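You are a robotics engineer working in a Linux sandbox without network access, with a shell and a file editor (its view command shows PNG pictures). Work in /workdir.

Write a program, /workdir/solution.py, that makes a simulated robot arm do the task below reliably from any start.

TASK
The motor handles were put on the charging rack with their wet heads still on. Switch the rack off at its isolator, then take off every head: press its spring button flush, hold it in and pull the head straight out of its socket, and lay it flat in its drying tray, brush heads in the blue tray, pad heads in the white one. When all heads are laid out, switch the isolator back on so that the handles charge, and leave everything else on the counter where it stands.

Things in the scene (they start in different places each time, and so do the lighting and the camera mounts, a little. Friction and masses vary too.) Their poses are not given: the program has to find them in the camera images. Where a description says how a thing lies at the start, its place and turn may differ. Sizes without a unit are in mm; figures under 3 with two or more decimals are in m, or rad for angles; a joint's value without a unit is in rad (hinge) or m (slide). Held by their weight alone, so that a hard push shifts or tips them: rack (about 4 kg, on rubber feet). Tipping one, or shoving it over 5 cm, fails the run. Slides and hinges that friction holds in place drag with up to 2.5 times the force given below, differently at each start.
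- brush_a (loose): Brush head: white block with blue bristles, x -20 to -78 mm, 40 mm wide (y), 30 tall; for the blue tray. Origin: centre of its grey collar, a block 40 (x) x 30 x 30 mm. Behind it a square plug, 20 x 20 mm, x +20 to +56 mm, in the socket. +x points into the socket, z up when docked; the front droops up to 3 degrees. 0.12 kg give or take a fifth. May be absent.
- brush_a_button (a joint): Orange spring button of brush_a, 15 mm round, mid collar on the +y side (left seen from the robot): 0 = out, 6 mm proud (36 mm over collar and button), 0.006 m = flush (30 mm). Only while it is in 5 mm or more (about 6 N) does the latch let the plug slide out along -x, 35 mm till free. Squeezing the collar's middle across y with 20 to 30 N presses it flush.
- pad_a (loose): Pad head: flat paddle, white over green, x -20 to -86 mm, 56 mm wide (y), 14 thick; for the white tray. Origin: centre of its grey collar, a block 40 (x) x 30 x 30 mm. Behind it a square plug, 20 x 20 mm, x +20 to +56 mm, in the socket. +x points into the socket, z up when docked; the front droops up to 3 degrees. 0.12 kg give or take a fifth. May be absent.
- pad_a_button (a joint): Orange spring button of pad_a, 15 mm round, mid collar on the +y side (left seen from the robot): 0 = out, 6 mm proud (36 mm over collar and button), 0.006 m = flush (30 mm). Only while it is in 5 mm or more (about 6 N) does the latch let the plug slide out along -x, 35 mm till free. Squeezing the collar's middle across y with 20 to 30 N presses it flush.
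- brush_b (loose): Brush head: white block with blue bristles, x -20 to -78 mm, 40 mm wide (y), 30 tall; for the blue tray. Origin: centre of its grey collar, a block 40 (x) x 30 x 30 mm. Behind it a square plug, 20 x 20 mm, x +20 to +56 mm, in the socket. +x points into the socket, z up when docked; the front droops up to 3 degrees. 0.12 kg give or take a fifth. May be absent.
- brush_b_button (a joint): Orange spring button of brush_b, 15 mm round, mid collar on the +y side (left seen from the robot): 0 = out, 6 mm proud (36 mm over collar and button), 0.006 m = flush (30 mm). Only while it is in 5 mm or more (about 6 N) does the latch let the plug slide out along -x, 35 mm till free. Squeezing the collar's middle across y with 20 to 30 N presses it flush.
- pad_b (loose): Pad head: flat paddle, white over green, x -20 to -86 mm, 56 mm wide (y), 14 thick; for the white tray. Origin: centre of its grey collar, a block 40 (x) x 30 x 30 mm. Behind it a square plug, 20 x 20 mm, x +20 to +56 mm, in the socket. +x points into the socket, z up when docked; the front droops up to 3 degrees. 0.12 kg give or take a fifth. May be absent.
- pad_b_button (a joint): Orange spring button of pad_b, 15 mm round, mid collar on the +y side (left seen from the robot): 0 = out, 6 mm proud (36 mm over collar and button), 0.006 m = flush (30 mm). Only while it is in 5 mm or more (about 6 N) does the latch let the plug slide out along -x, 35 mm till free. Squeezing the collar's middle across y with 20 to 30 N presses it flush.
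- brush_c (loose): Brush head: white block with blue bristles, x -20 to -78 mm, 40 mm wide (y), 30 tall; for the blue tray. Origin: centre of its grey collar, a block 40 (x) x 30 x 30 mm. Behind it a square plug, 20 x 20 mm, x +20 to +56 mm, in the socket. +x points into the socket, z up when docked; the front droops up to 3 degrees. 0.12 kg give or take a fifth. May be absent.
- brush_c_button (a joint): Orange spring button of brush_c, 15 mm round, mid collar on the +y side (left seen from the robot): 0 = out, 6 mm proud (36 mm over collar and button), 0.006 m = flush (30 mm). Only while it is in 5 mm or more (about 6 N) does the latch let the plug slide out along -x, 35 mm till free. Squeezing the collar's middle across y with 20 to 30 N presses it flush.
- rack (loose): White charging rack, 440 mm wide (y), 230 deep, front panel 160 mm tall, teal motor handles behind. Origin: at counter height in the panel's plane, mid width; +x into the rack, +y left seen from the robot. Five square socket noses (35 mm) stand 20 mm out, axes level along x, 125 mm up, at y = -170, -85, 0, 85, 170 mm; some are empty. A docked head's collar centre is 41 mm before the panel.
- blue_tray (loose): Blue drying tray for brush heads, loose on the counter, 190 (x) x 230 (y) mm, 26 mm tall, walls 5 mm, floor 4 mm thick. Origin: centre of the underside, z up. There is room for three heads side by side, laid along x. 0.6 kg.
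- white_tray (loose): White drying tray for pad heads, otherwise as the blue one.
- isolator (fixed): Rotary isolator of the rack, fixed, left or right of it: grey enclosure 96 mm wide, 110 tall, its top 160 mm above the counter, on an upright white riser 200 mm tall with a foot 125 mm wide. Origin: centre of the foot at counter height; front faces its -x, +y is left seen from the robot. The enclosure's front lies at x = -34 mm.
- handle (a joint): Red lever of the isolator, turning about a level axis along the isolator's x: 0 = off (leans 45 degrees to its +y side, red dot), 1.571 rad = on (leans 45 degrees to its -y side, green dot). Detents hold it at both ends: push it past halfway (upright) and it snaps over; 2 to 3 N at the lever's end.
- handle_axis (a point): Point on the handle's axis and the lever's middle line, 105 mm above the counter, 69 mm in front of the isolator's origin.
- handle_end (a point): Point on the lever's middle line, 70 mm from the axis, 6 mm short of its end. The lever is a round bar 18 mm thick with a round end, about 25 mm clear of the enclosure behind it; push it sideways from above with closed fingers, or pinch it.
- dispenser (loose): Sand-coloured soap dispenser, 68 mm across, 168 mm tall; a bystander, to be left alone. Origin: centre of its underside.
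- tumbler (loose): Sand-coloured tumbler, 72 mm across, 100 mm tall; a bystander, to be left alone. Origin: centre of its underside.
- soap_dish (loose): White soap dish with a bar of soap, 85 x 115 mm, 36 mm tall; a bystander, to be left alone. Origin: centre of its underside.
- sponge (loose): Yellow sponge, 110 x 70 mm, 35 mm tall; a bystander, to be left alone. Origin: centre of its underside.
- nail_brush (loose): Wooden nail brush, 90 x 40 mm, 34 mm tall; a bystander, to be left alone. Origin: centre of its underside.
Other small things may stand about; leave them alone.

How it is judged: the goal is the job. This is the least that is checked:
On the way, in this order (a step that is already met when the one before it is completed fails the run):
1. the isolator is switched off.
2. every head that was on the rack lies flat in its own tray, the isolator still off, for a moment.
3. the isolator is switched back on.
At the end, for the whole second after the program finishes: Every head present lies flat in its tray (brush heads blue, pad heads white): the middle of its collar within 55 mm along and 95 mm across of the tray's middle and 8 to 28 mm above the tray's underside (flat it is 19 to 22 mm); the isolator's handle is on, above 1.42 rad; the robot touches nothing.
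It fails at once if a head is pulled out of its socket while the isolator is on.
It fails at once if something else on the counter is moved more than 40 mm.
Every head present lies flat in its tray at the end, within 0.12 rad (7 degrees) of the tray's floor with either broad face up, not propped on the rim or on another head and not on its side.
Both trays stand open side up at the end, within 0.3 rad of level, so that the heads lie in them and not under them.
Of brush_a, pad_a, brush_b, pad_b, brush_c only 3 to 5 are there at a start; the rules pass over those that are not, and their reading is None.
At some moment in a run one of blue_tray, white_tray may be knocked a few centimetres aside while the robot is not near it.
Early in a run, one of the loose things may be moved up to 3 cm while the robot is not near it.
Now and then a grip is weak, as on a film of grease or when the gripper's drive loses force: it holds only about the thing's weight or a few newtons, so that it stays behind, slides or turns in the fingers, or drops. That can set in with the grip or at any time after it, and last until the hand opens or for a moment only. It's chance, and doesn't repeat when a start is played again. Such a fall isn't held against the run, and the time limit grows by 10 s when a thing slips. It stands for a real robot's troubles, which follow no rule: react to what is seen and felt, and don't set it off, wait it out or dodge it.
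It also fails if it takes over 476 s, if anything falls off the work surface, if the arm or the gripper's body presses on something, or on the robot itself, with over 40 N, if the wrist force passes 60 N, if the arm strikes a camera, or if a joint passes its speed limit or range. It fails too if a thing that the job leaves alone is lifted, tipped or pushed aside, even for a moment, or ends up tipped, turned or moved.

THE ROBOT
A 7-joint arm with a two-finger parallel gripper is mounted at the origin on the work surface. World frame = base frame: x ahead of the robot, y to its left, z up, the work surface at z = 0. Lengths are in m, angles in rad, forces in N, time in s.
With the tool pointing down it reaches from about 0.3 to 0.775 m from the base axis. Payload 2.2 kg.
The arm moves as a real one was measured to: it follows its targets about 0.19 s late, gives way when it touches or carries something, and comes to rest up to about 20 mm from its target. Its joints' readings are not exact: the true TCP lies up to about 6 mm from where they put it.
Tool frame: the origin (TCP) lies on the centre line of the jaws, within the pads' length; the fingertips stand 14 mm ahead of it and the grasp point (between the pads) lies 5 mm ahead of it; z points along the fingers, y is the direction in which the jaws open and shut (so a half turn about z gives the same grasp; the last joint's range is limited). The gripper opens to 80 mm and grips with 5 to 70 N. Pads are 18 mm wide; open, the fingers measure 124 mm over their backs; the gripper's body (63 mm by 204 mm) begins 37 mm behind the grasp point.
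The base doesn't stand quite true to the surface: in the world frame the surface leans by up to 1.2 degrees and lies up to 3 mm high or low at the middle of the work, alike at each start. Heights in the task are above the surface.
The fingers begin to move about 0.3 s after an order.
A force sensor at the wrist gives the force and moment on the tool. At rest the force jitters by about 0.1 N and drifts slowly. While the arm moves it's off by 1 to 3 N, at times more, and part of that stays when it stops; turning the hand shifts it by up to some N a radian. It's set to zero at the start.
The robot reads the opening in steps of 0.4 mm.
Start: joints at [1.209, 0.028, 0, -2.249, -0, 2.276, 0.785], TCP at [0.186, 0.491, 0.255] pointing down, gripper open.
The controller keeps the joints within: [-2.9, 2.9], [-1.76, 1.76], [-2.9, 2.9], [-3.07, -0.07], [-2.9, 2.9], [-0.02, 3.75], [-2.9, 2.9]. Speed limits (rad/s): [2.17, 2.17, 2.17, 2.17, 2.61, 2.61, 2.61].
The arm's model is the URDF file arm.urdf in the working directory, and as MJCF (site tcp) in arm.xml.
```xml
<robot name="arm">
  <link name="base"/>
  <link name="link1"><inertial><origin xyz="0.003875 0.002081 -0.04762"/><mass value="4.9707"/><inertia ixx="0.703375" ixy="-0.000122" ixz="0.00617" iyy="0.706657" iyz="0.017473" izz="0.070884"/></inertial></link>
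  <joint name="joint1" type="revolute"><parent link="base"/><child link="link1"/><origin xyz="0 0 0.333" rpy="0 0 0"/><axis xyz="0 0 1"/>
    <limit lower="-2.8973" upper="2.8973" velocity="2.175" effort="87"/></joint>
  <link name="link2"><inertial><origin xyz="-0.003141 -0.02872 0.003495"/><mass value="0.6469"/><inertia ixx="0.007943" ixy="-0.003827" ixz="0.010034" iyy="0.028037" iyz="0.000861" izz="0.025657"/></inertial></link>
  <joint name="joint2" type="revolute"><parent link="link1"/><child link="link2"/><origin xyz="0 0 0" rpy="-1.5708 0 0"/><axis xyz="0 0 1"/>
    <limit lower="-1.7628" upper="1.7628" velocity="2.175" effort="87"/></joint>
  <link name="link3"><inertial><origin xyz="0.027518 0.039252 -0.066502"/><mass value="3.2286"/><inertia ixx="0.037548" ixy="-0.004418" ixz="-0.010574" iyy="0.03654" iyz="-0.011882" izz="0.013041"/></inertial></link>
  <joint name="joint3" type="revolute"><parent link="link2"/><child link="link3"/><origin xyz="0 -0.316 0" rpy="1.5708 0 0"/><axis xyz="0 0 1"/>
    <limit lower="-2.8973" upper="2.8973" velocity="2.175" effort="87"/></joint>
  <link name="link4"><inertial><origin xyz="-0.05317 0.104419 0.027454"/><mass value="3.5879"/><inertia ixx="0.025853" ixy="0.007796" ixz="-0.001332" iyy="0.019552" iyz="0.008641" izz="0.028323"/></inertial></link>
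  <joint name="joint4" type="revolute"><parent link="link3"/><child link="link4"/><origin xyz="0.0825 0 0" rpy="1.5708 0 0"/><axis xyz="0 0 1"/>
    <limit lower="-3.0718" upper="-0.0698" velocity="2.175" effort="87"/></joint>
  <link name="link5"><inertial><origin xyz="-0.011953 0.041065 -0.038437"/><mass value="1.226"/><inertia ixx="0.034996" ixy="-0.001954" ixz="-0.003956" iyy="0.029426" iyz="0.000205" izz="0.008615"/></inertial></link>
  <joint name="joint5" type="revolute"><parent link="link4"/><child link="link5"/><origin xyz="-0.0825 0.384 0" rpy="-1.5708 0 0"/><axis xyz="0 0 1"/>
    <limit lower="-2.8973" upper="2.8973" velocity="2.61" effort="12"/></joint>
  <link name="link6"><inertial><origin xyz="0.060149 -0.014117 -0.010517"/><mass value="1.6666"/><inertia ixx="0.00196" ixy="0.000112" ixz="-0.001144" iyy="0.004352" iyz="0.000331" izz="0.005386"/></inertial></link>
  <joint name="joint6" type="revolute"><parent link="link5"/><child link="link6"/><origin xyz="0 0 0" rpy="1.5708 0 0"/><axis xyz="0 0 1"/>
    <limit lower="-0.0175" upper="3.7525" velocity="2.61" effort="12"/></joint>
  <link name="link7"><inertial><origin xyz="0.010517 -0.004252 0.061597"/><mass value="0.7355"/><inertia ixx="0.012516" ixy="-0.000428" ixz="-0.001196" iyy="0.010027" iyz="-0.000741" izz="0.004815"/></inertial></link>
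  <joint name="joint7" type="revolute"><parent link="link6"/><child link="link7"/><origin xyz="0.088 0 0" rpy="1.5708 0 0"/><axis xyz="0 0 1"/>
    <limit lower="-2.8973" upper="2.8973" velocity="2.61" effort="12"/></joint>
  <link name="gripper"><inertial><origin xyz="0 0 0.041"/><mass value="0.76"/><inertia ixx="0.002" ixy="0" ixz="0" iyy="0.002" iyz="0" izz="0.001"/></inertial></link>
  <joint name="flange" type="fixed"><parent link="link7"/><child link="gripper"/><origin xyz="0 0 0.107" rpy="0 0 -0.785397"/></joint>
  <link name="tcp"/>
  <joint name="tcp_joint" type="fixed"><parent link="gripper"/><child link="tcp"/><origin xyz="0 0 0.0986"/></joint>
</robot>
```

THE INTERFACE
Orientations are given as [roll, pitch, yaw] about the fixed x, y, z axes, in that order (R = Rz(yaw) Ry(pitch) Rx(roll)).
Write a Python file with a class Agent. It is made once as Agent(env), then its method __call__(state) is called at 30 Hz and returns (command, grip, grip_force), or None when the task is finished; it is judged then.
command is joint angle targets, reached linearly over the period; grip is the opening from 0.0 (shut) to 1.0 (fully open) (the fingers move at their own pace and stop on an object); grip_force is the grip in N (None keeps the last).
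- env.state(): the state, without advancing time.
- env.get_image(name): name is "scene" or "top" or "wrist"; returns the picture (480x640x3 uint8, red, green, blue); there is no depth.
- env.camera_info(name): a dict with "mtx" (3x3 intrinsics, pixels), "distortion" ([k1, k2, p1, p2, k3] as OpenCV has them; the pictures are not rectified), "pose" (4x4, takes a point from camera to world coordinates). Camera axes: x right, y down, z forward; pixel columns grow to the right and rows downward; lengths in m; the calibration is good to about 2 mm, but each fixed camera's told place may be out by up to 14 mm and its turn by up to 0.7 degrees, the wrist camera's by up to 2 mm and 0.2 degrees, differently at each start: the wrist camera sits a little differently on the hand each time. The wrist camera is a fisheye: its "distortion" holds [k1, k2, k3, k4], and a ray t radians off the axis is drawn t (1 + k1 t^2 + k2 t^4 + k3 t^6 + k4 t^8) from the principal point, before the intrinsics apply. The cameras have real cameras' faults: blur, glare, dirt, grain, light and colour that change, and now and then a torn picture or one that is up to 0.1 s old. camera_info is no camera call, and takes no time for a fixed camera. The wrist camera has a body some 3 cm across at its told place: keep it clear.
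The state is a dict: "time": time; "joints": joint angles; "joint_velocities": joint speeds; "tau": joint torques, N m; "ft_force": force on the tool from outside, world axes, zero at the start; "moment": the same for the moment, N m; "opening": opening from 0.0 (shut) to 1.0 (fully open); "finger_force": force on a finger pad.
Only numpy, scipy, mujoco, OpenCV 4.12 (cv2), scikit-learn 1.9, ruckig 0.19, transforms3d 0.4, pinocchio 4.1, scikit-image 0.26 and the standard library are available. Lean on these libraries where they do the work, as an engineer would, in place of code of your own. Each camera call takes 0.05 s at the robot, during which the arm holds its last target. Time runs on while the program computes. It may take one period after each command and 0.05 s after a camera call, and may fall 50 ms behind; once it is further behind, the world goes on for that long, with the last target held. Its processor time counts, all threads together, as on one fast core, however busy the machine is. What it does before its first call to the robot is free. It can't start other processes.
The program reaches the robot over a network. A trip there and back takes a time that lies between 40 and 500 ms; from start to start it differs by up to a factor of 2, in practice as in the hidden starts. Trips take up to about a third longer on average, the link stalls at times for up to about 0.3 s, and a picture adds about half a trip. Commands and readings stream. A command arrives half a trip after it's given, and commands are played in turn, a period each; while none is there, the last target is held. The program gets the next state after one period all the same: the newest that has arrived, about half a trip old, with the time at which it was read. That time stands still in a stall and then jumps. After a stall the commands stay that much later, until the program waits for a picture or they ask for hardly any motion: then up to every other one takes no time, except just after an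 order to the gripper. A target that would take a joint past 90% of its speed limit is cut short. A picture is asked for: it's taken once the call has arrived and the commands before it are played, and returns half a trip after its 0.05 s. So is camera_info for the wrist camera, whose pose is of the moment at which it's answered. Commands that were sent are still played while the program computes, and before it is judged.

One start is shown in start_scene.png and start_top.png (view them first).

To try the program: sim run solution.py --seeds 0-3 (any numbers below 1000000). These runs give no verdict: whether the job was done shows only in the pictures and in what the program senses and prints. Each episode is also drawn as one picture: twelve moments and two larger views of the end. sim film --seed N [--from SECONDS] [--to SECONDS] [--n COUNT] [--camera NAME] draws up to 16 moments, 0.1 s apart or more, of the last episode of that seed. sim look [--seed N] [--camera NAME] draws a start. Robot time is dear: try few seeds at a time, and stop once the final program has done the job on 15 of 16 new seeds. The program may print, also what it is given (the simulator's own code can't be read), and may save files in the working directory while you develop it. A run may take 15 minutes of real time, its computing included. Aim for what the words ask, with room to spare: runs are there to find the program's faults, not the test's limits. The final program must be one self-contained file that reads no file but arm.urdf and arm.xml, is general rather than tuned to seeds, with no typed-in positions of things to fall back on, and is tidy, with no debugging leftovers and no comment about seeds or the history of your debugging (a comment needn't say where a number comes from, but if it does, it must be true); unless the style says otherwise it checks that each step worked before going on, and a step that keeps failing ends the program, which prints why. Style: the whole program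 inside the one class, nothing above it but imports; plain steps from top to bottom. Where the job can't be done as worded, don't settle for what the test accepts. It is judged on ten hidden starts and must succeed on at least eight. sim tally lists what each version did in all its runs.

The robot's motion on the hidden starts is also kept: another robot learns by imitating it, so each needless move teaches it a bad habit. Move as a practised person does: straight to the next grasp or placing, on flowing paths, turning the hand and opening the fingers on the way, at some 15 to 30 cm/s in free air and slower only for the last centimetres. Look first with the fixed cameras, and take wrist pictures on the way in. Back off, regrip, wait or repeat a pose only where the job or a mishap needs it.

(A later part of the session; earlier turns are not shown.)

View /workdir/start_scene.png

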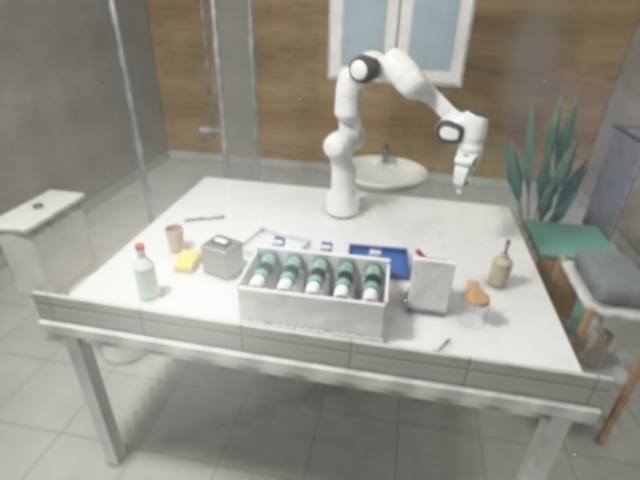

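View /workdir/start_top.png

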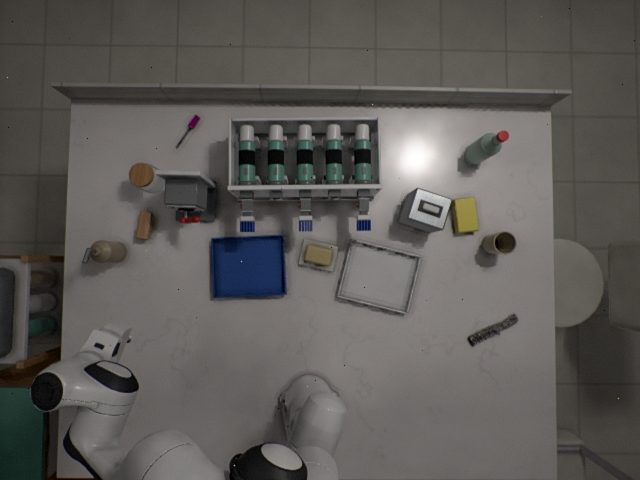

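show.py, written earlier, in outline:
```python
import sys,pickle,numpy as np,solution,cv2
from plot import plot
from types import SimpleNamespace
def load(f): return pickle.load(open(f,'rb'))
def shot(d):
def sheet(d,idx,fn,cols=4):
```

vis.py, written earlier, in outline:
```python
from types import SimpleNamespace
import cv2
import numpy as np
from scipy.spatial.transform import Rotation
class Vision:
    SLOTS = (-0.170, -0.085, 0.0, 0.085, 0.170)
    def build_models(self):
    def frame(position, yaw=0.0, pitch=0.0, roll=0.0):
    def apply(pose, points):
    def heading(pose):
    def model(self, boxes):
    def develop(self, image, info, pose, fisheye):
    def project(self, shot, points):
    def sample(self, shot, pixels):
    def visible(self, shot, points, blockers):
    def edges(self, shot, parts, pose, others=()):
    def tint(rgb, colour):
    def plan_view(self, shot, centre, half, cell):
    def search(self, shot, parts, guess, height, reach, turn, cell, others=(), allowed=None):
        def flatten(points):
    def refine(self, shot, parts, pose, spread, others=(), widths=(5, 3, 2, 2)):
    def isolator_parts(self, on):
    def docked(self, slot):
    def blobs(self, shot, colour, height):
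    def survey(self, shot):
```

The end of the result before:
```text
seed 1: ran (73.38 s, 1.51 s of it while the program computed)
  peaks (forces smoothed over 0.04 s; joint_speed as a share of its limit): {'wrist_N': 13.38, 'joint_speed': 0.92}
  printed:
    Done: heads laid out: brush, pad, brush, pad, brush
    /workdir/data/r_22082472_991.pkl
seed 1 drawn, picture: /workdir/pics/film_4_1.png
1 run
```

```bash
cd /workdir; python show.py data/r_22082472_991.pkl; python -c "
import pickle;print('\n'.join(pickle.load(open('data/r_22082472_991.pkl','rb'))['ev']))"
```

View /workdir/pics/film_4_1.png

View /workdir/m.png

View /workdir/m2.png

```text
shot 0 t=0.6 by job err=[-0.001 -0.001 -0.003 -0.001 -0.005  0.001] v=0.002 gap=80.0
   search find_rack [626.  -8.   0.] [0.  0.  5.7] q=0.69 0.20s
   refine find_rack [624.   -6.8  -0.1] [ 0.  -0.   5.2] q=0.84 0.01s
   search find_isolator [ 608.9 -384.6    0. ] [0.  0.  2.9] q=0.73 0.10s
   search find_isolator [ 853.8 -557.4    0. ] [ 0.   0.  -8.6] q=0.13 0.12s
   search find_trays [336.8 278.9  -0.1] [  0.    0.  -11.5] q=1.06 0.18s
   search find_trays [ 368.8 -273.1   -0.1] [  0.    0.  -28.6] q=0.49 0.16s
   search read_socket [ 598.7 -177.4  121.9] [ 0.  -0.   5.2] q=0.60 0.01s
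   search read_socket [ 598.7 -179.9  121.9] [ 0.  -0.   5.2] q=0.12 0.01s
   search read_socket [590.9 -95.2 121.9] [ 0.  -0.   5.2] q=0.61 0.01s
   search read_socket [595.9 -95.2 121.9] [ 0.  -0.   5.2] q=0.13 0.01s
   search read_socket [583.2 -10.6 121.9] [ 0.  -0.   5.2] q=0.54 0.01s
   search read_socket [583.2 -13.1 121.9] [ 0.  -0.   5.2] q=0.10 0.01s
   search read_socket [570.4  71.6 121.9] [ 0.  -0.   5.2] q=0.31 0.01s
   search read_socket [575.4  74.1 121.9] [ 0.  -0.   5.2] q=0.36 0.01s
   search read_socket [562.6 156.2 121.9] [ 0.  -0.   5.2] q=0.32 0.01s
   search read_socket [567.6 156.2 121.9] [ 0.  -0.   5.2] q=0.39 0.01s
shot 1 t=6.0 by measure_isolator err=[-0.704  1.782  0.289  0.009 -3.858  6.508] v=0.002 gap=0.4
   search measure_isolator [ 616.9 -408.6    0. ] [ 0.   0.  -2.9] q=0.50 0.10s
   refine measure_isolator [ 618.6 -410.2    0.3] [-0.  -0.1  1.6] q=0.60 0.01s
shot 2 t=9.1 by switch err=[-0.468  1.842 -0.52   1.055 -1.763  4.181] v=0.001 gap=0.4
shot 3 t=11.3 by measure_rack err=[-0.729  1.174 -0.274 -0.124  0.674  1.35 ] v=0.004 gap=62.0
   search measure_rack [636.7 -26.4   0.2] [ 0.  -0.   5.2] q=0.67 0.07s
   refine measure_rack [636.4 -28.5   1.1] [-0.6 -0.   4.7] q=0.71 0.02s
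   search read_socket [ 609.4 -200.   124.9] [-0.6 -0.   4.7] q=0.56 0.01s
   search read_socket [ 614.4 -197.5  124.9] [-0.6 -0.   4.7] q=0.15 0.02s
   search read_socket [ 599.9 -115.3  124. ] [-0.6 -0.   4.7] q=0.55 0.01s
   search read_socket [ 597.4 -112.8  124. ] [-0.6 -0.   4.7] q=0.21 0.01s
   search read_socket [595.4 -30.5 123.1] [-0.6 -0.   4.7] q=0.49 0.01s
   search read_socket [590.4 -28.  123.1] [-0.6 -0.   4.7] q=0.16 0.01s
shot 4 t=17.4 by measure_tray err=[-0.885 -0.302 -1.036 -2.225 -0.558 -3.514] v=0.008 gap=29.8
   search measure_tray [355.6 259.3   0.2] [ 0.   0.  -8.6] q=0.79 0.20s
   refine measure_tray [355.8 260.    0.2] [ 0.   0.  -9.2] q=0.45 0.01s
shot 5 t=19.9 by lay_in_tray err=[   0.32     2.346    0.054 -136.437  -21.163  405.656] v=0.001 gap=50.1
shot 6 t=22.6 by measure_rack err=[ -1.556  -0.999   0.07   10.711  -0.24  -31.501] v=0.005 gap=62.0
   search measure_rack [636.4 -25.5   1.1] [-0.6 -0.   4.7] q=0.64 0.06s
   refine measure_rack [636.2 -27.    1.3] [-0.7 -0.1  4.8] q=0.76 0.02s
   search read_socket [587.9  55.7 122.2] [-0.7 -0.1  4.8] q=0.33 0.01s
   search read_socket [587.9  55.7 122.2] [-0.7 -0.1  4.8] q=0.37 0.01s
   search read_socket [583.2 142.8 121.1] [-0.7 -0.1  4.8] q=0.24 0.02s
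   search read_socket [585.7 142.8 121.1] [-0.7 -0.1  4.8] q=0.29 0.01s
shot 7 t=28.3 by measure_tray err=[-0.569 -0.298 -0.34  -1.411  1.808  0.8  ] v=0.001 gap=29.8
   search measure_tray [ 360.6 -298.7    0.2] [  0.    0.  -28.6] q=0.44 0.18s
   refine measure_tray [ 359.  -298.5    0.2] [ -0.  -0. -28.] q=0.62 0.00s
shot 8 t=30.8 by lay_in_tray err=[0.043 0.023 0.931 0.861 2.194 1.451] v=0.003 gap=50.1
shot 9 t=33.5 by measure_rack err=[ 0.453  0.07  -2.549  2.615 -3.396 -8.766] v=0.002 gap=62.0
   search measure_rack [636.2 -30.    1.3] [-0.7 -0.1  4.8] q=0.65 0.06s
   refine measure_rack [636.9 -28.4   1. ] [-0.7 -0.2  4.7] q=0.79 0.02s
   search read_socket [ 602.4 -114.9  123.9] [-0.7 -0.2  4.7] q=0.59 0.01s
   search read_socket [ 607.4 -109.9  123.9] [-0.7 -0.2  4.7] q=0.24 0.01s
   search read_socket [593.  -30.2 122.8] [-0.7 -0.2  4.7] q=0.55 0.01s
   search read_socket [590.5 -30.2 122.8] [-0.7 -0.2  4.7] q=0.33 0.01s
shot 10 t=39.4 by measure_tray err=[ 0.51  -0.515 -1.247 -3.064 -2.152 -3.093] v=0.002 gap=29.8
   search measure_tray [352.8 263.    0.2] [  0.    0.  -12.1] q=0.80 0.18s
   refine measure_tray [351.8 263.1   0.2] [  0.   -0.  -12.1] q=0.62 0.01s
shot 11 t=41.9 by lay_in_tray err=[  0.162  -0.121   0.051 -82.603  -9.262 238.952] v=0.002 gap=50.1
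shot 12 t=44.9 by measure_rack err=[ -0.815   0.509   0.516   8.773   1.495 -22.984] v=0.001 gap=62.0
   search measure_rack [636.9 -28.4   1. ] [-0.7 -0.2  4.7] q=0.66 0.07s
   refine measure_rack [636.8 -26.9   1.6] [-0.6 -0.4  4.7] q=0.74 0.02s
   search read_socket [588.1  58.  122.5] [-0.6 -0.4  4.7] q=0.27 0.01s
   search read_socket [585.6  58.  122.5] [-0.6 -0.4  4.7] q=0.30 0.01s
shot 13 t=50.7 by measure_tray err=[ 1.101  0.696 -0.549 -1.717 -1.053  3.732] v=0.001 gap=29.8
   search measure_tray [ 341.  -280.5    0.2] [ -0.  -0. -28.] q=0.46 0.18s
   refine measure_tray [ 341.4 -280.9    0.2] [ -0.    0.  -27.7] q=0.60 0.00s
shot 14 t=53.2 by lay_in_tray err=[0.995 1.216 0.857 0.735 0.915 4.106] v=0.004 gap=50.1
shot 15 t=56.4 by measure_rack err=[-0.103  0.914 -0.567  2.347 -0.493 -2.609] v=0.002 gap=62.0
   search measure_rack [636.8 -26.9   1.6] [-0.6 -0.4  4.7] q=0.69 0.07s
   refine measure_rack [637.7 -27.7   1.6] [-0.6 -0.6  4.7] q=0.82 0.02s
   search read_socket [593.  -32.3 123.2] [-0.6 -0.6  4.7] q=0.61 0.01s
   search read_socket [590.5 -32.3 123.2] [-0.6 -0.6  4.7] q=0.16 0.02s
shot 16 t=62.2 by measure_tray err=[ 0.296 -0.006 -0.912 -3.317 -1.142 -2.279] v=0.001 gap=29.8
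   search measure_tray [351.8 269.1   0.2] [  0.   -0.  -12.1] q=0.81 0.17s
   refine measure_tray [352.5 268.5   0.2] [  0.   -0.  -12.3] q=0.52 0.01s
shot 17 t=64.8 by lay_in_tray err=[ -0.192  -0.348   0.539 -19.378  -1.097  53.763] v=0.003 gap=50.1
shot 18 t=70.9 by switch err=[-0.939  2.611 -0.092  0.713  0.438 -3.913] v=0.002 gap=0.4
```

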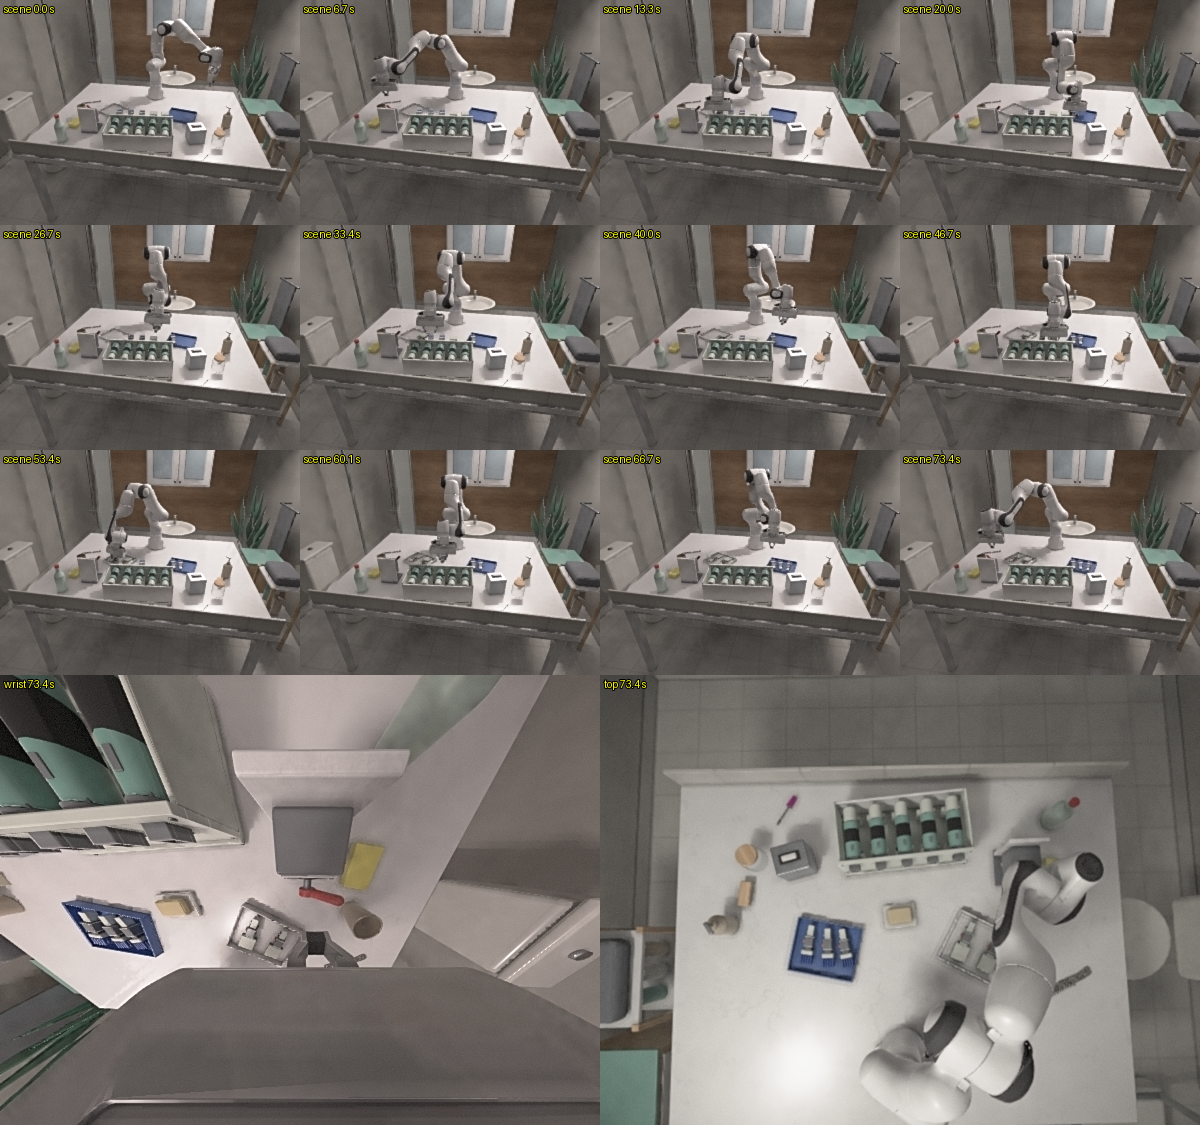

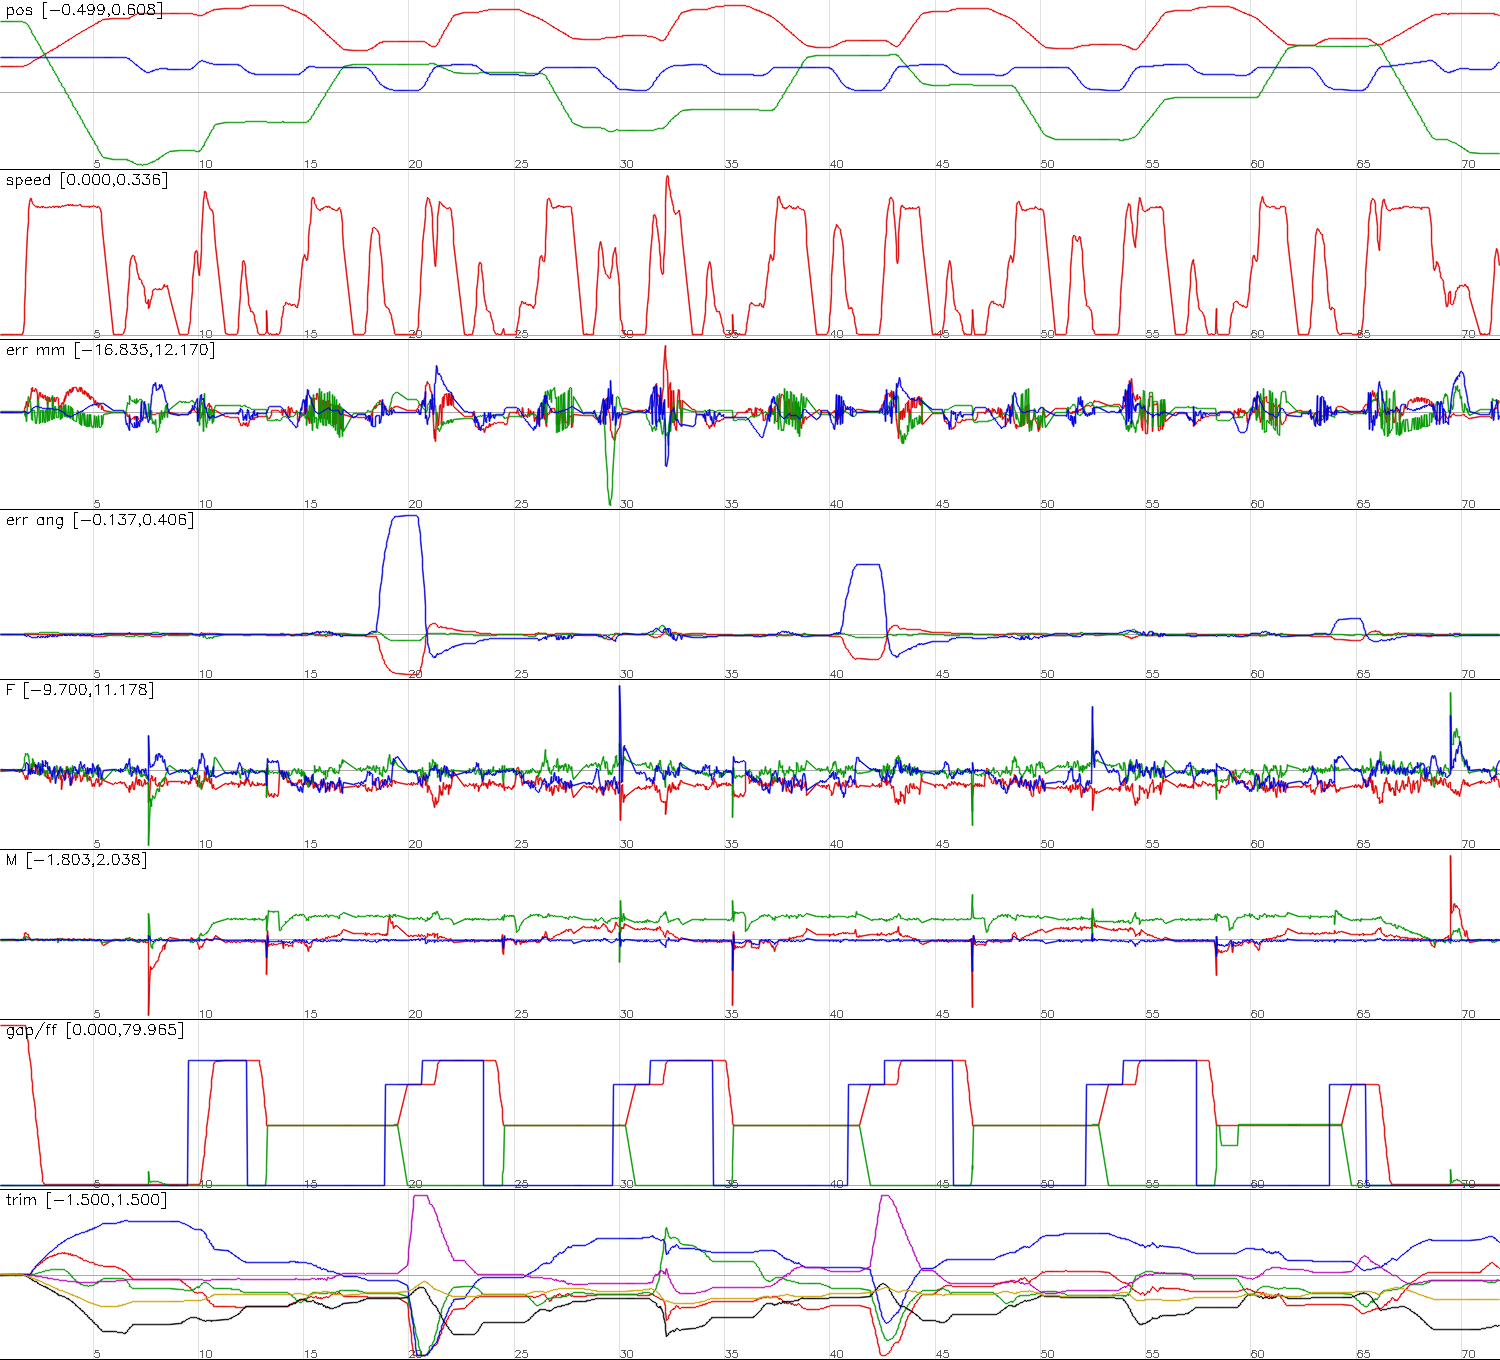

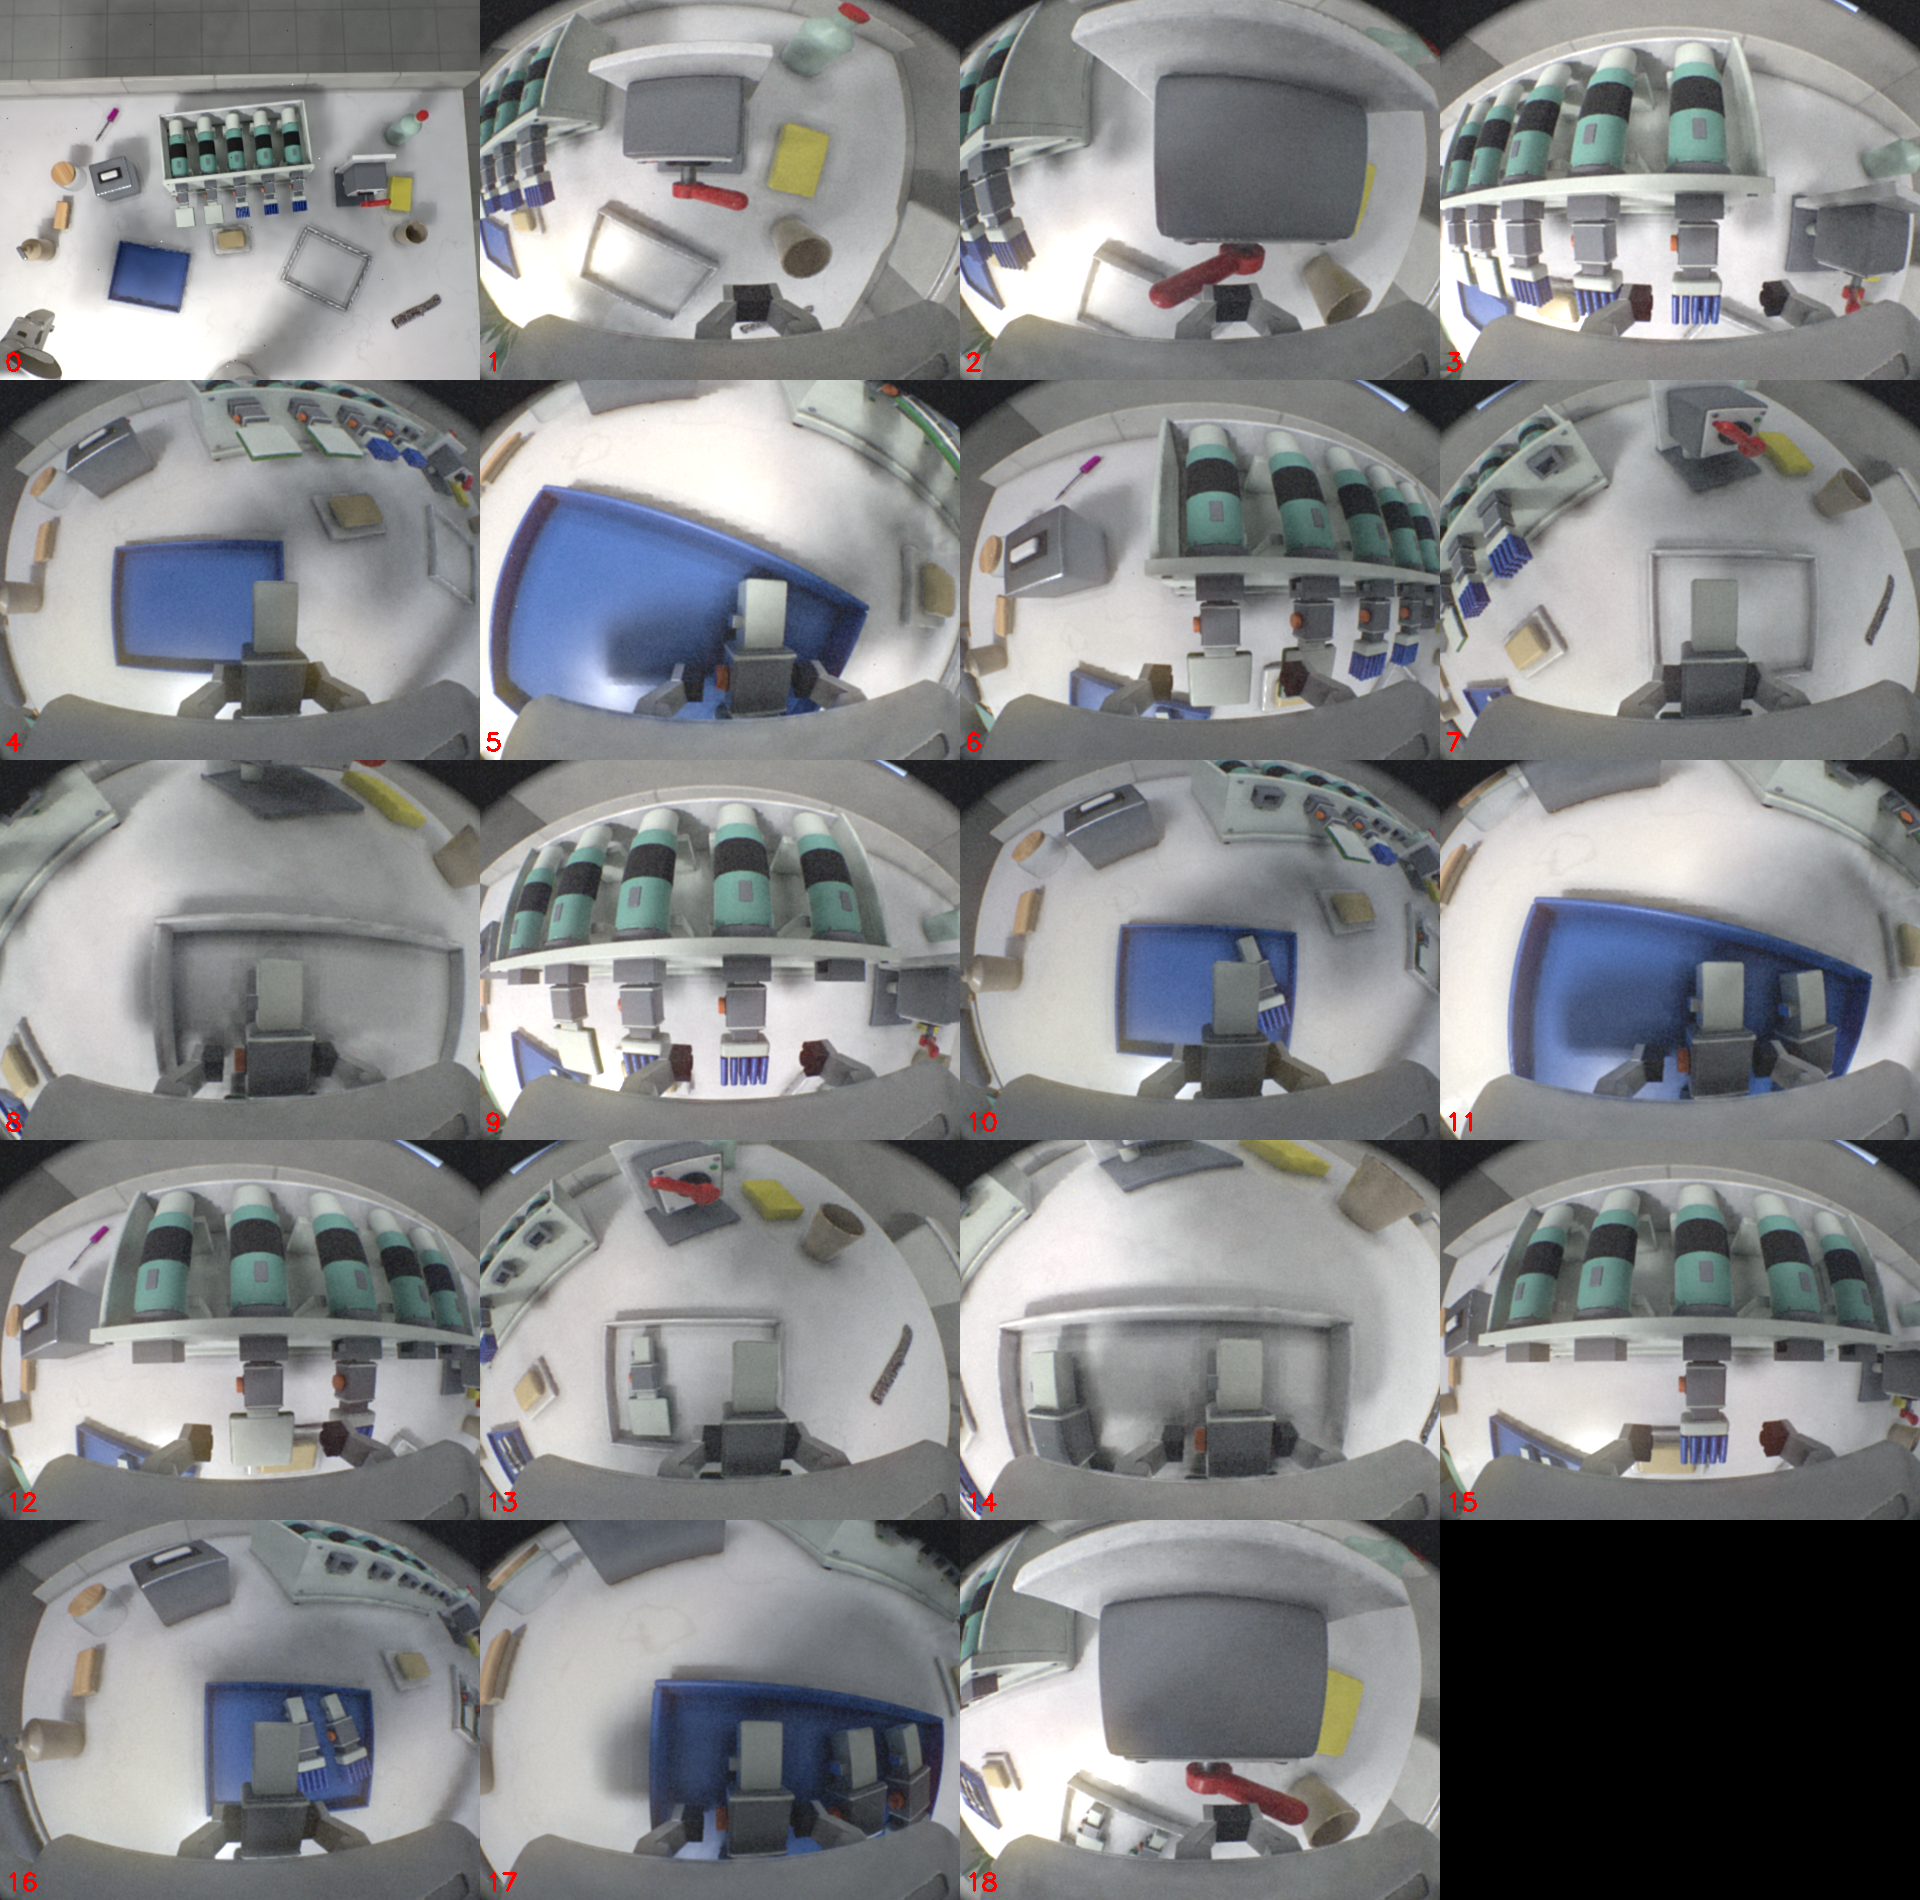

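```bash
cd /workdir; cat > t10.py <<'E'
import pickle,numpy as np,solution
from scipy.spatial.transform import Rotation
from collections import deque
np.set_printoptions(precision=2,suppress=True,linewidth=170)
A=solution.Agent(None); lay=pickle.load(open('data/lay.pkl','rb'))
def solve(hand,q,W,gain):
    target=A.tool_pose(hand)
    for k in range(2):
        pose,J=A.kinematics(q); e=np.r_[(target-pose)[:3,3],Rotation.from_matrix(target[:3,:3]@pose[:3,:3].T).as_rotvec()]
        P=J.T@np.linalg.inv(J@J.T+1e-5*np.eye(6)); q=q+P@e
        if k==0: q=q-(np.eye(7)-P@J)@(W*q)*gain/30
    return q
def run(pts,W,gain):
    g=[pts[0]]*30
    for a,b in zip(pts,pts[1:]): g+=list(np.linspace(a,b,max(2,int(np.linalg.norm((b-a)[:3])/.25*30))))+[b]*8
    g=np.array(g+[g[-1]]*8); w=np.hanning(17)[1:-1];w/=w.sum(); g=np.stack([np.convolve(g[:,k],w,'valid') for k in range(6)],1)
    q=np.array([0,.3,0,-2.,0,2.5,.785]); 
    for _ in range(8): q=A.solve(g[0],q)
    Q=[]
    for h in g: q=solve(h,q,W,gain);Q.append(q)
    Q=np.array(Q); return np.abs(np.diff(Q,axis=0)).max(0)*30,Q.min(0),Q.max(0)
for lean,hl in ((.35,.35),(.35,.1),(.2,.2),(.2,0),(.12,.12)):
  for W,gain in ((np.array([0,0,1,0,1,0,0]),2),(np.array([0,0,.3,0,1,0,0]),3)):
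    R=[]
    for n,(rack,iso,tr,_) in list(lay.items())[::2]:
      for T in tr.values():
        y=-np.sign(T[1,3])*.065; P=T@A.frame([.013,y,.019]); c=rack@A.seat(2)
        a=A.hand_at(c,[-.085,0,.055],lean); b=A.hand_at(P,A.way_down[0],hl); d=A.hand_at(P,[0,0,0],lean)
        R.append(run([a,b,d,b,a],W,gain))
    R=np.array(R); print(lean,hl,W,'vmax',R[:,0].max(0),'p80',np.percentile(R[:,0].max(1),80).round(2),'lo',R[:,1].min(0),'hi',R[:,2].max(0))
E
python t10.py
```

```text
0.35 0.35 [0 0 1 0 1 0 0] vmax [35.36  3.67 39.14  2.67 24.92  2.84 19.78] p80 8.87 lo [-1.83 -2.04 -2.63 -3.09 -1.94  2.57 -1.52] hi [ 2.33  0.71  2.36 -2.06  1.94  5.03  2.99]
0.35 0.35 [0.  0.  0.3 0.  1.  0.  0. ] vmax [36.62  4.39 38.42  2.48 25.7   3.35 20.35] p80 7.65 lo [-2.04 -0.58 -2.74 -3.09 -1.92  2.66 -1.17] hi [ 2.45  0.71  2.59 -2.07  1.88  3.66  2.96]
0.35 0.1 [0 0 1 0 1 0 0] vmax [ 8.96  4.17  9.05  3.85 17.02  4.66 16.37] p80 5.49 lo [-1.23 -0.37 -0.78 -2.95 -2.11  2.52 -1.64] hi [ 1.27  0.71  0.8  -2.07  2.29  3.62  3.16]
0.35 0.1 [0.  0.  0.3 0.  1.  0.  0. ] vmax [ 7.43  2.92  4.92  2.88 20.24  2.17 15.72] p80 5.43 lo [-1.17 -0.38 -0.82 -2.96 -2.08  2.52 -1.6 ] hi [ 1.27  0.71  0.68 -2.07  2.24  3.62  3.12]
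0.2 0.2 [0 0 1 0 1 0 0] vmax [2.59 1.61 2.78 1.47 7.86 1.02 5.92] p80 2.88 lo [-0.91 -0.39 -0.38 -3.01 -1.44  2.63 -1.16] hi [ 1.02  0.7   0.36 -2.    1.79  3.36  2.58]
0.2 0.2 [0.  0.  0.3 0.  1.  0.  0. ] vmax [3.12 1.68 2.96 1.32 8.84 1.03 6.65] p80 3.55 lo [-1.02 -0.39 -0.57 -3.01 -1.48  2.63 -1.17] hi [ 1.15  0.7   0.52 -2.    1.78  3.36  2.6 ]
0.2 0 [0 0 1 0 1 0 0] vmax [2.14 1.28 2.39 0.63 3.42 1.42 2.68] p80 2.12 lo [-1.05 -0.33 -0.43 -2.89 -0.72  2.39 -0.7 ] hi [ 1.01  0.7   0.52 -2.    0.94  3.36  2.16]
0.2 0 [0.  0.  0.3 0.  1.  0.  0. ] vmax [2.47 1.29 2.66 0.65 3.72 1.42 2.88] p80 2.36 lo [-1.05 -0.33 -0.43 -2.89 -0.75  2.39 -0.7 ] hi [ 1.02  0.7   0.52 -2.    0.96  3.36  2.15]
0.12 0.12 [0 0 1 0 1 0 0] vmax [1.11 1.28 1.42 0.66 2.29 0.97 1.61] p80 1.36 lo [-0.85 -0.37 -0.29 -2.96 -0.6   2.55 -0.46] hi [ 0.91  0.7   0.29 -1.95  0.73  3.22  2.05]
0.12 0.12 [0.  0.  0.3 0.  1.  0.  0. ] vmax [1.45 1.28 1.74 0.67 2.85 0.97 2.02] p80 1.8 lo [-0.91 -0.37 -0.37 -2.96 -0.65  2.55 -0.5 ] hi [ 0.96  0.7   0.4  -1.95  0.79  3.22  2.08]
```

```bash
cd /workdir; cat > t11.py <<'E'
from show import *
I=np.eye(4); info=pickle.load(open('data/p1.pkl','rb'))['ti']; lay=pickle.load(open('data/lay.pkl','rb'))
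from vis import Vision
V=Vision()
col=A.model([(-20,20,-15,15,-15,15,None),(-30,-20,-11,11,-9,9,None)])
def feats(s,rack,k):
    P=rack@A.seat(k); e=A.search(s,[(col,I)],P,.012,.003,0,.0015,[(A.rack_model.spans,rack)])[1]
    def at(xs,ys,z):
        p=np.array([(x,y,z) for x in xs for y in ys])/1e3; p=A.apply(P,p); ok=A.visible(s,p,[]); return A.sample(s,A.project(s,p)[None])[0][ok]
    c=np.median(at((-10,0,10),(-7,0,7),12),0); nose=np.median(at((27,31,35),(-8,0,8),19),0)
    b=A.tint(at((-52,-60,-68),(-12,-6,0,6,12),5),'blue').mean()
    return e,np.linalg.norm(np.log(c/nose)),b
R=[]
for n,(rack,iso,tr,hs) in lay.items():
    s=V.develop(cv2.imread(f'looks/top_{n}.png')[...,::-1],info,info['pose'],False)
    for k in range(5): R.append((n,k,*hs[k],*feats(s,rack,k)))
R=np.array(R); R=R[np.argsort(R[:,4])]; print(R[:75]); print(np.sort(R[60:,6]))
d=load('data/r_22082472_991.pkl')
for i in (3,6,9,12,15):
    s=shot(d['shots'][i]); rack=d['shots'][i+1]['world']['rack']; print(i,[np.array(feats(s,rack,k)) for k in range(5)])
E
python t11.py 2>&1 | grep -v Warn
```

```text
  b=A.tint(at((-52,-60,-68),(-12,-6,0,6,12),5),'blue').mean()
  ret = ret.dtype.type(ret / rcount)
[[ 8.     4.    -0.014 -0.01  -0.087  0.249  0.   ]
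 [21.     2.    -0.058 -0.079 -0.068  0.173  0.   ]
 [45.     0.    -0.055 -0.055 -0.056  1.373  0.   ]
 [45.     4.    -0.018 -0.004 -0.049  0.915  0.   ]
 [30.     1.     0.002  0.084 -0.044  0.227  0.   ]
 [44.     1.     0.015 -0.014 -0.029  0.434  0.   ]
 [41.     1.     0.004 -0.033 -0.021  0.065  0.   ]
 [21.     3.    -0.039 -0.03  -0.016  0.06   0.   ]
 [ 7.     0.     0.001  0.021 -0.015  1.386  0.   ]
 [27.     2.    -0.014 -0.002 -0.014  0.543  0.   ]
 [ 6.     1.    -0.03  -0.037 -0.013  0.996  0.   ]
 [25.     0.     0.034  0.002 -0.011  0.532  0.   ]
 [47.     2.    -0.027 -0.057 -0.008  0.463  0.   ]
 [17.     1.     0.042  0.006 -0.004  0.323  0.   ]
 [38.     0.     0.007 -0.015 -0.002  1.38   0.   ]
 [10.     1.    -0.003  0.016  0.001  0.572  0.   ]
 [38.     1.     0.002  0.015  0.002  1.144  0.   ]
 [44.     0.    -0.002 -0.02   0.007  0.178  0.   ]
 [36.     3.     0.044  0.045  0.009  0.556  0.   ]
 [36.     4.     0.051  0.085  0.009  0.675  0.   ]
 [14.     1.     0.201 -0.249  0.013  0.413  0.826]
 [43.     2.     0.104  0.042  0.014  0.348  0.   ]
 [12.     0.     0.017  0.024  0.022  1.323  0.   ]
 [27.     4.    -0.004  0.009  0.025  0.978  0.   ]
 [14.     2.    -0.014 -0.055  0.026  0.241  0.   ]
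 [19.     3.     0.084  0.102  0.027  0.107  0.   ]
 [29.     3.     0.024  0.041  0.027  0.173  0.   ]
 [13.     2.     0.243  0.206  0.029  0.174  0.   ]
 [ 9.     4.    -0.011 -0.017  0.029  0.793  0.   ]
 [25.     4.     0.172  0.036  0.032  0.787  0.   ]
 [15.     3.     0.006  0.027  0.033  0.115  0.   ]
 [39.     3.     0.087  0.12   0.034  0.026  0.   ]
 [29.     4.     0.035  0.025  0.037  1.189  0.   ]
 [40.     4.     0.123  0.109  0.038  0.931  0.   ]
 [10.     3.     0.033  0.05   0.039  0.49   0.   ]
 [39.     4.     0.086  0.147  0.047  0.218  0.   ]
 [26.     0.     0.015  0.015  0.049  1.22   0.   ]
 [ 6.     4.     0.028  0.031  0.052  1.873  0.   ]
 [37.     3.     0.015  0.013  0.053  1.112  0.   ]
 [13.     4.     0.025  0.017  0.054  0.855  0.   ]
 [37.     4.     0.022  0.017  0.061  1.057  0.   ]
 [40.     2.     0.079  0.05   0.062  0.122  0.   ]
 [32.     2.     0.148  0.203  0.064  0.216  0.   ]
 [43.     1.     0.019  0.01   0.065  0.923  0.   ]
 [35.     2.    -0.016 -0.026  0.065  1.144  0.   ]
 [32.     4.     0.029  0.025  0.083  1.027  0.   ]
 [15.     2.     0.06   0.032  0.087  0.097  0.   ]
 [33.     2.     0.049  0.029  0.104  1.078  0.   ]
 [35.     0.     0.314 -0.145  0.116  1.063  0.881]
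 [11.     4.     0.061  0.121  0.138  0.184  0.   ]
 [46.     0.     0.237  0.473  0.154  0.381  0.   ]
 [ 9.     1.     0.181  0.116  0.161  0.463  0.   ]
 [26.     2.     0.247  0.353  0.181  0.252  0.   ]
 [12.     4.     0.252  0.406  0.207  0.242  0.   ]
 [11.     0.     0.151  0.21   0.209  0.185  0.   ]
 [16.     1.     0.293  0.401  0.222  0.349  0.   ]
 [17.     3.     0.185  0.323  0.228  0.321  0.   ]
 [16.     4.     0.268  0.342  0.239  0.231  0.   ]
 [19.     1.     0.289  0.454  0.241  0.39   0.   ]
 [36.     1.     0.312  0.5    0.245  1.162  0.   ]
 [20.     4.     0.242  0.325  0.248  0.227  0.   ]
 [ 2.     0.     0.269  0.381  0.251  0.369  0.   ]
 [19.     4.     0.31   0.379  0.257  0.29   0.   ]
 [42.     0.     0.58   0.207  0.257  0.998  0.724]
 [23.     0.     0.279  0.387  0.259  0.56   0.   ]
 [32.     1.     0.617  0.159  0.26   0.549  0.858]
 [31.     2.     0.265  0.365  0.261  0.218  0.001]
 [39.     1.     0.257  0.396  0.263  0.262  0.   ]
 [ 3.     4.     0.305  0.412  0.265  0.566  0.   ]
 [38.     2.     0.225  0.473  0.27   1.217  0.   ]
 [45.     2.     0.227  0.321  0.271  0.259  0.   ]
 [47.     0.     0.306  0.549  0.272  0.862  0.   ]
 [26.     1.     0.297  0.359  0.273  0.232  0.   ]
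 [ 5.     0.     0.647  0.2    0.274  0.217  1.   ]
 [46.     1.     0.65   0.131  0.274  0.61   1.   ]]
[0.    0.    0.    0.    0.    0.    0.    0.    0.    0.    0.    0.    0.    0.    0.    0.    0.    0.    0.    0.    0.    0.    0.    0.    0.    0.    0.    0.
 0.    0.    0.    0.    0.    0.    0.    0.    0.    0.    0.    0.    0.    0.    0.    0.    0.    0.    0.    0.    0.    0.    0.    0.    0.    0.    0.    0.
 0.    0.001 0.003 0.003 0.571 0.682 0.724 0.834 0.851 0.858 0.893 0.942 0.973 0.987 0.994 0.995 0.996 0.998 1.    1.    1.    1.    1.    1.    1.    1.    1.    1.
 1.    1.    1.    1.    1.    1.    1.    1.    1.    1.    1.    1.    1.    1.    1.    1.    1.    1.    1.    1.    1.    1.    1.    1.    1.    1.    1.    1.
 1.    1.    1.    1.    1.    1.    1.    1.    1.    1.    1.    1.    1.    1.    1.    1.    1.    1.    1.    1.    1.    1.    1.    1.    1.    1.    1.    1.
 1.    1.    1.    1.    1.    1.    1.    1.    1.    1.    1.    1.    1.    1.    1.    1.    1.    1.    1.    1.    1.    1.    1.    1.    1.    1.    1.    1.
 1.    1.   ]
3 [array([0.382, 0.693, 0.8  ]), array([0.47 , 0.298, 0.701]), array([0.511, 0.162, 0.835]), array([0.291, 0.128, 0.   ]), array([0.252, 0.079, 0.   ])]
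6 [array([0.105, 0.068, 0.   ]), array([0.277, 0.245, 1.   ]), array([0.412, 0.19 , 1.   ]), array([0.364, 0.234,   nan]), array([0.409, 0.799, 0.   ])]
9 [array([0.218, 1.58 ,   nan]), array([0.416, 0.762, 0.749]), array([0.485, 0.221, 0.445]), array([0.388, 0.162, 0.   ]), array([0.207, 0.857, 0.32 ])]
12 [array([0.218, 0.355, 0.   ]), array([0.205, 1.456, 0.   ]), array([0.431, 0.217,   nan]), array([0.408, 0.487, 0.   ]), array([0.2  , 0.887, 0.   ])]
15 [array([0.205, 0.341, 0.   ]), array([0.201, 1.615,   nan]), array([0.446, 0.519, 0.812]), array([0.201, 0.93 , 0.   ]), array([0.207, 0.922, 0.016])]
```

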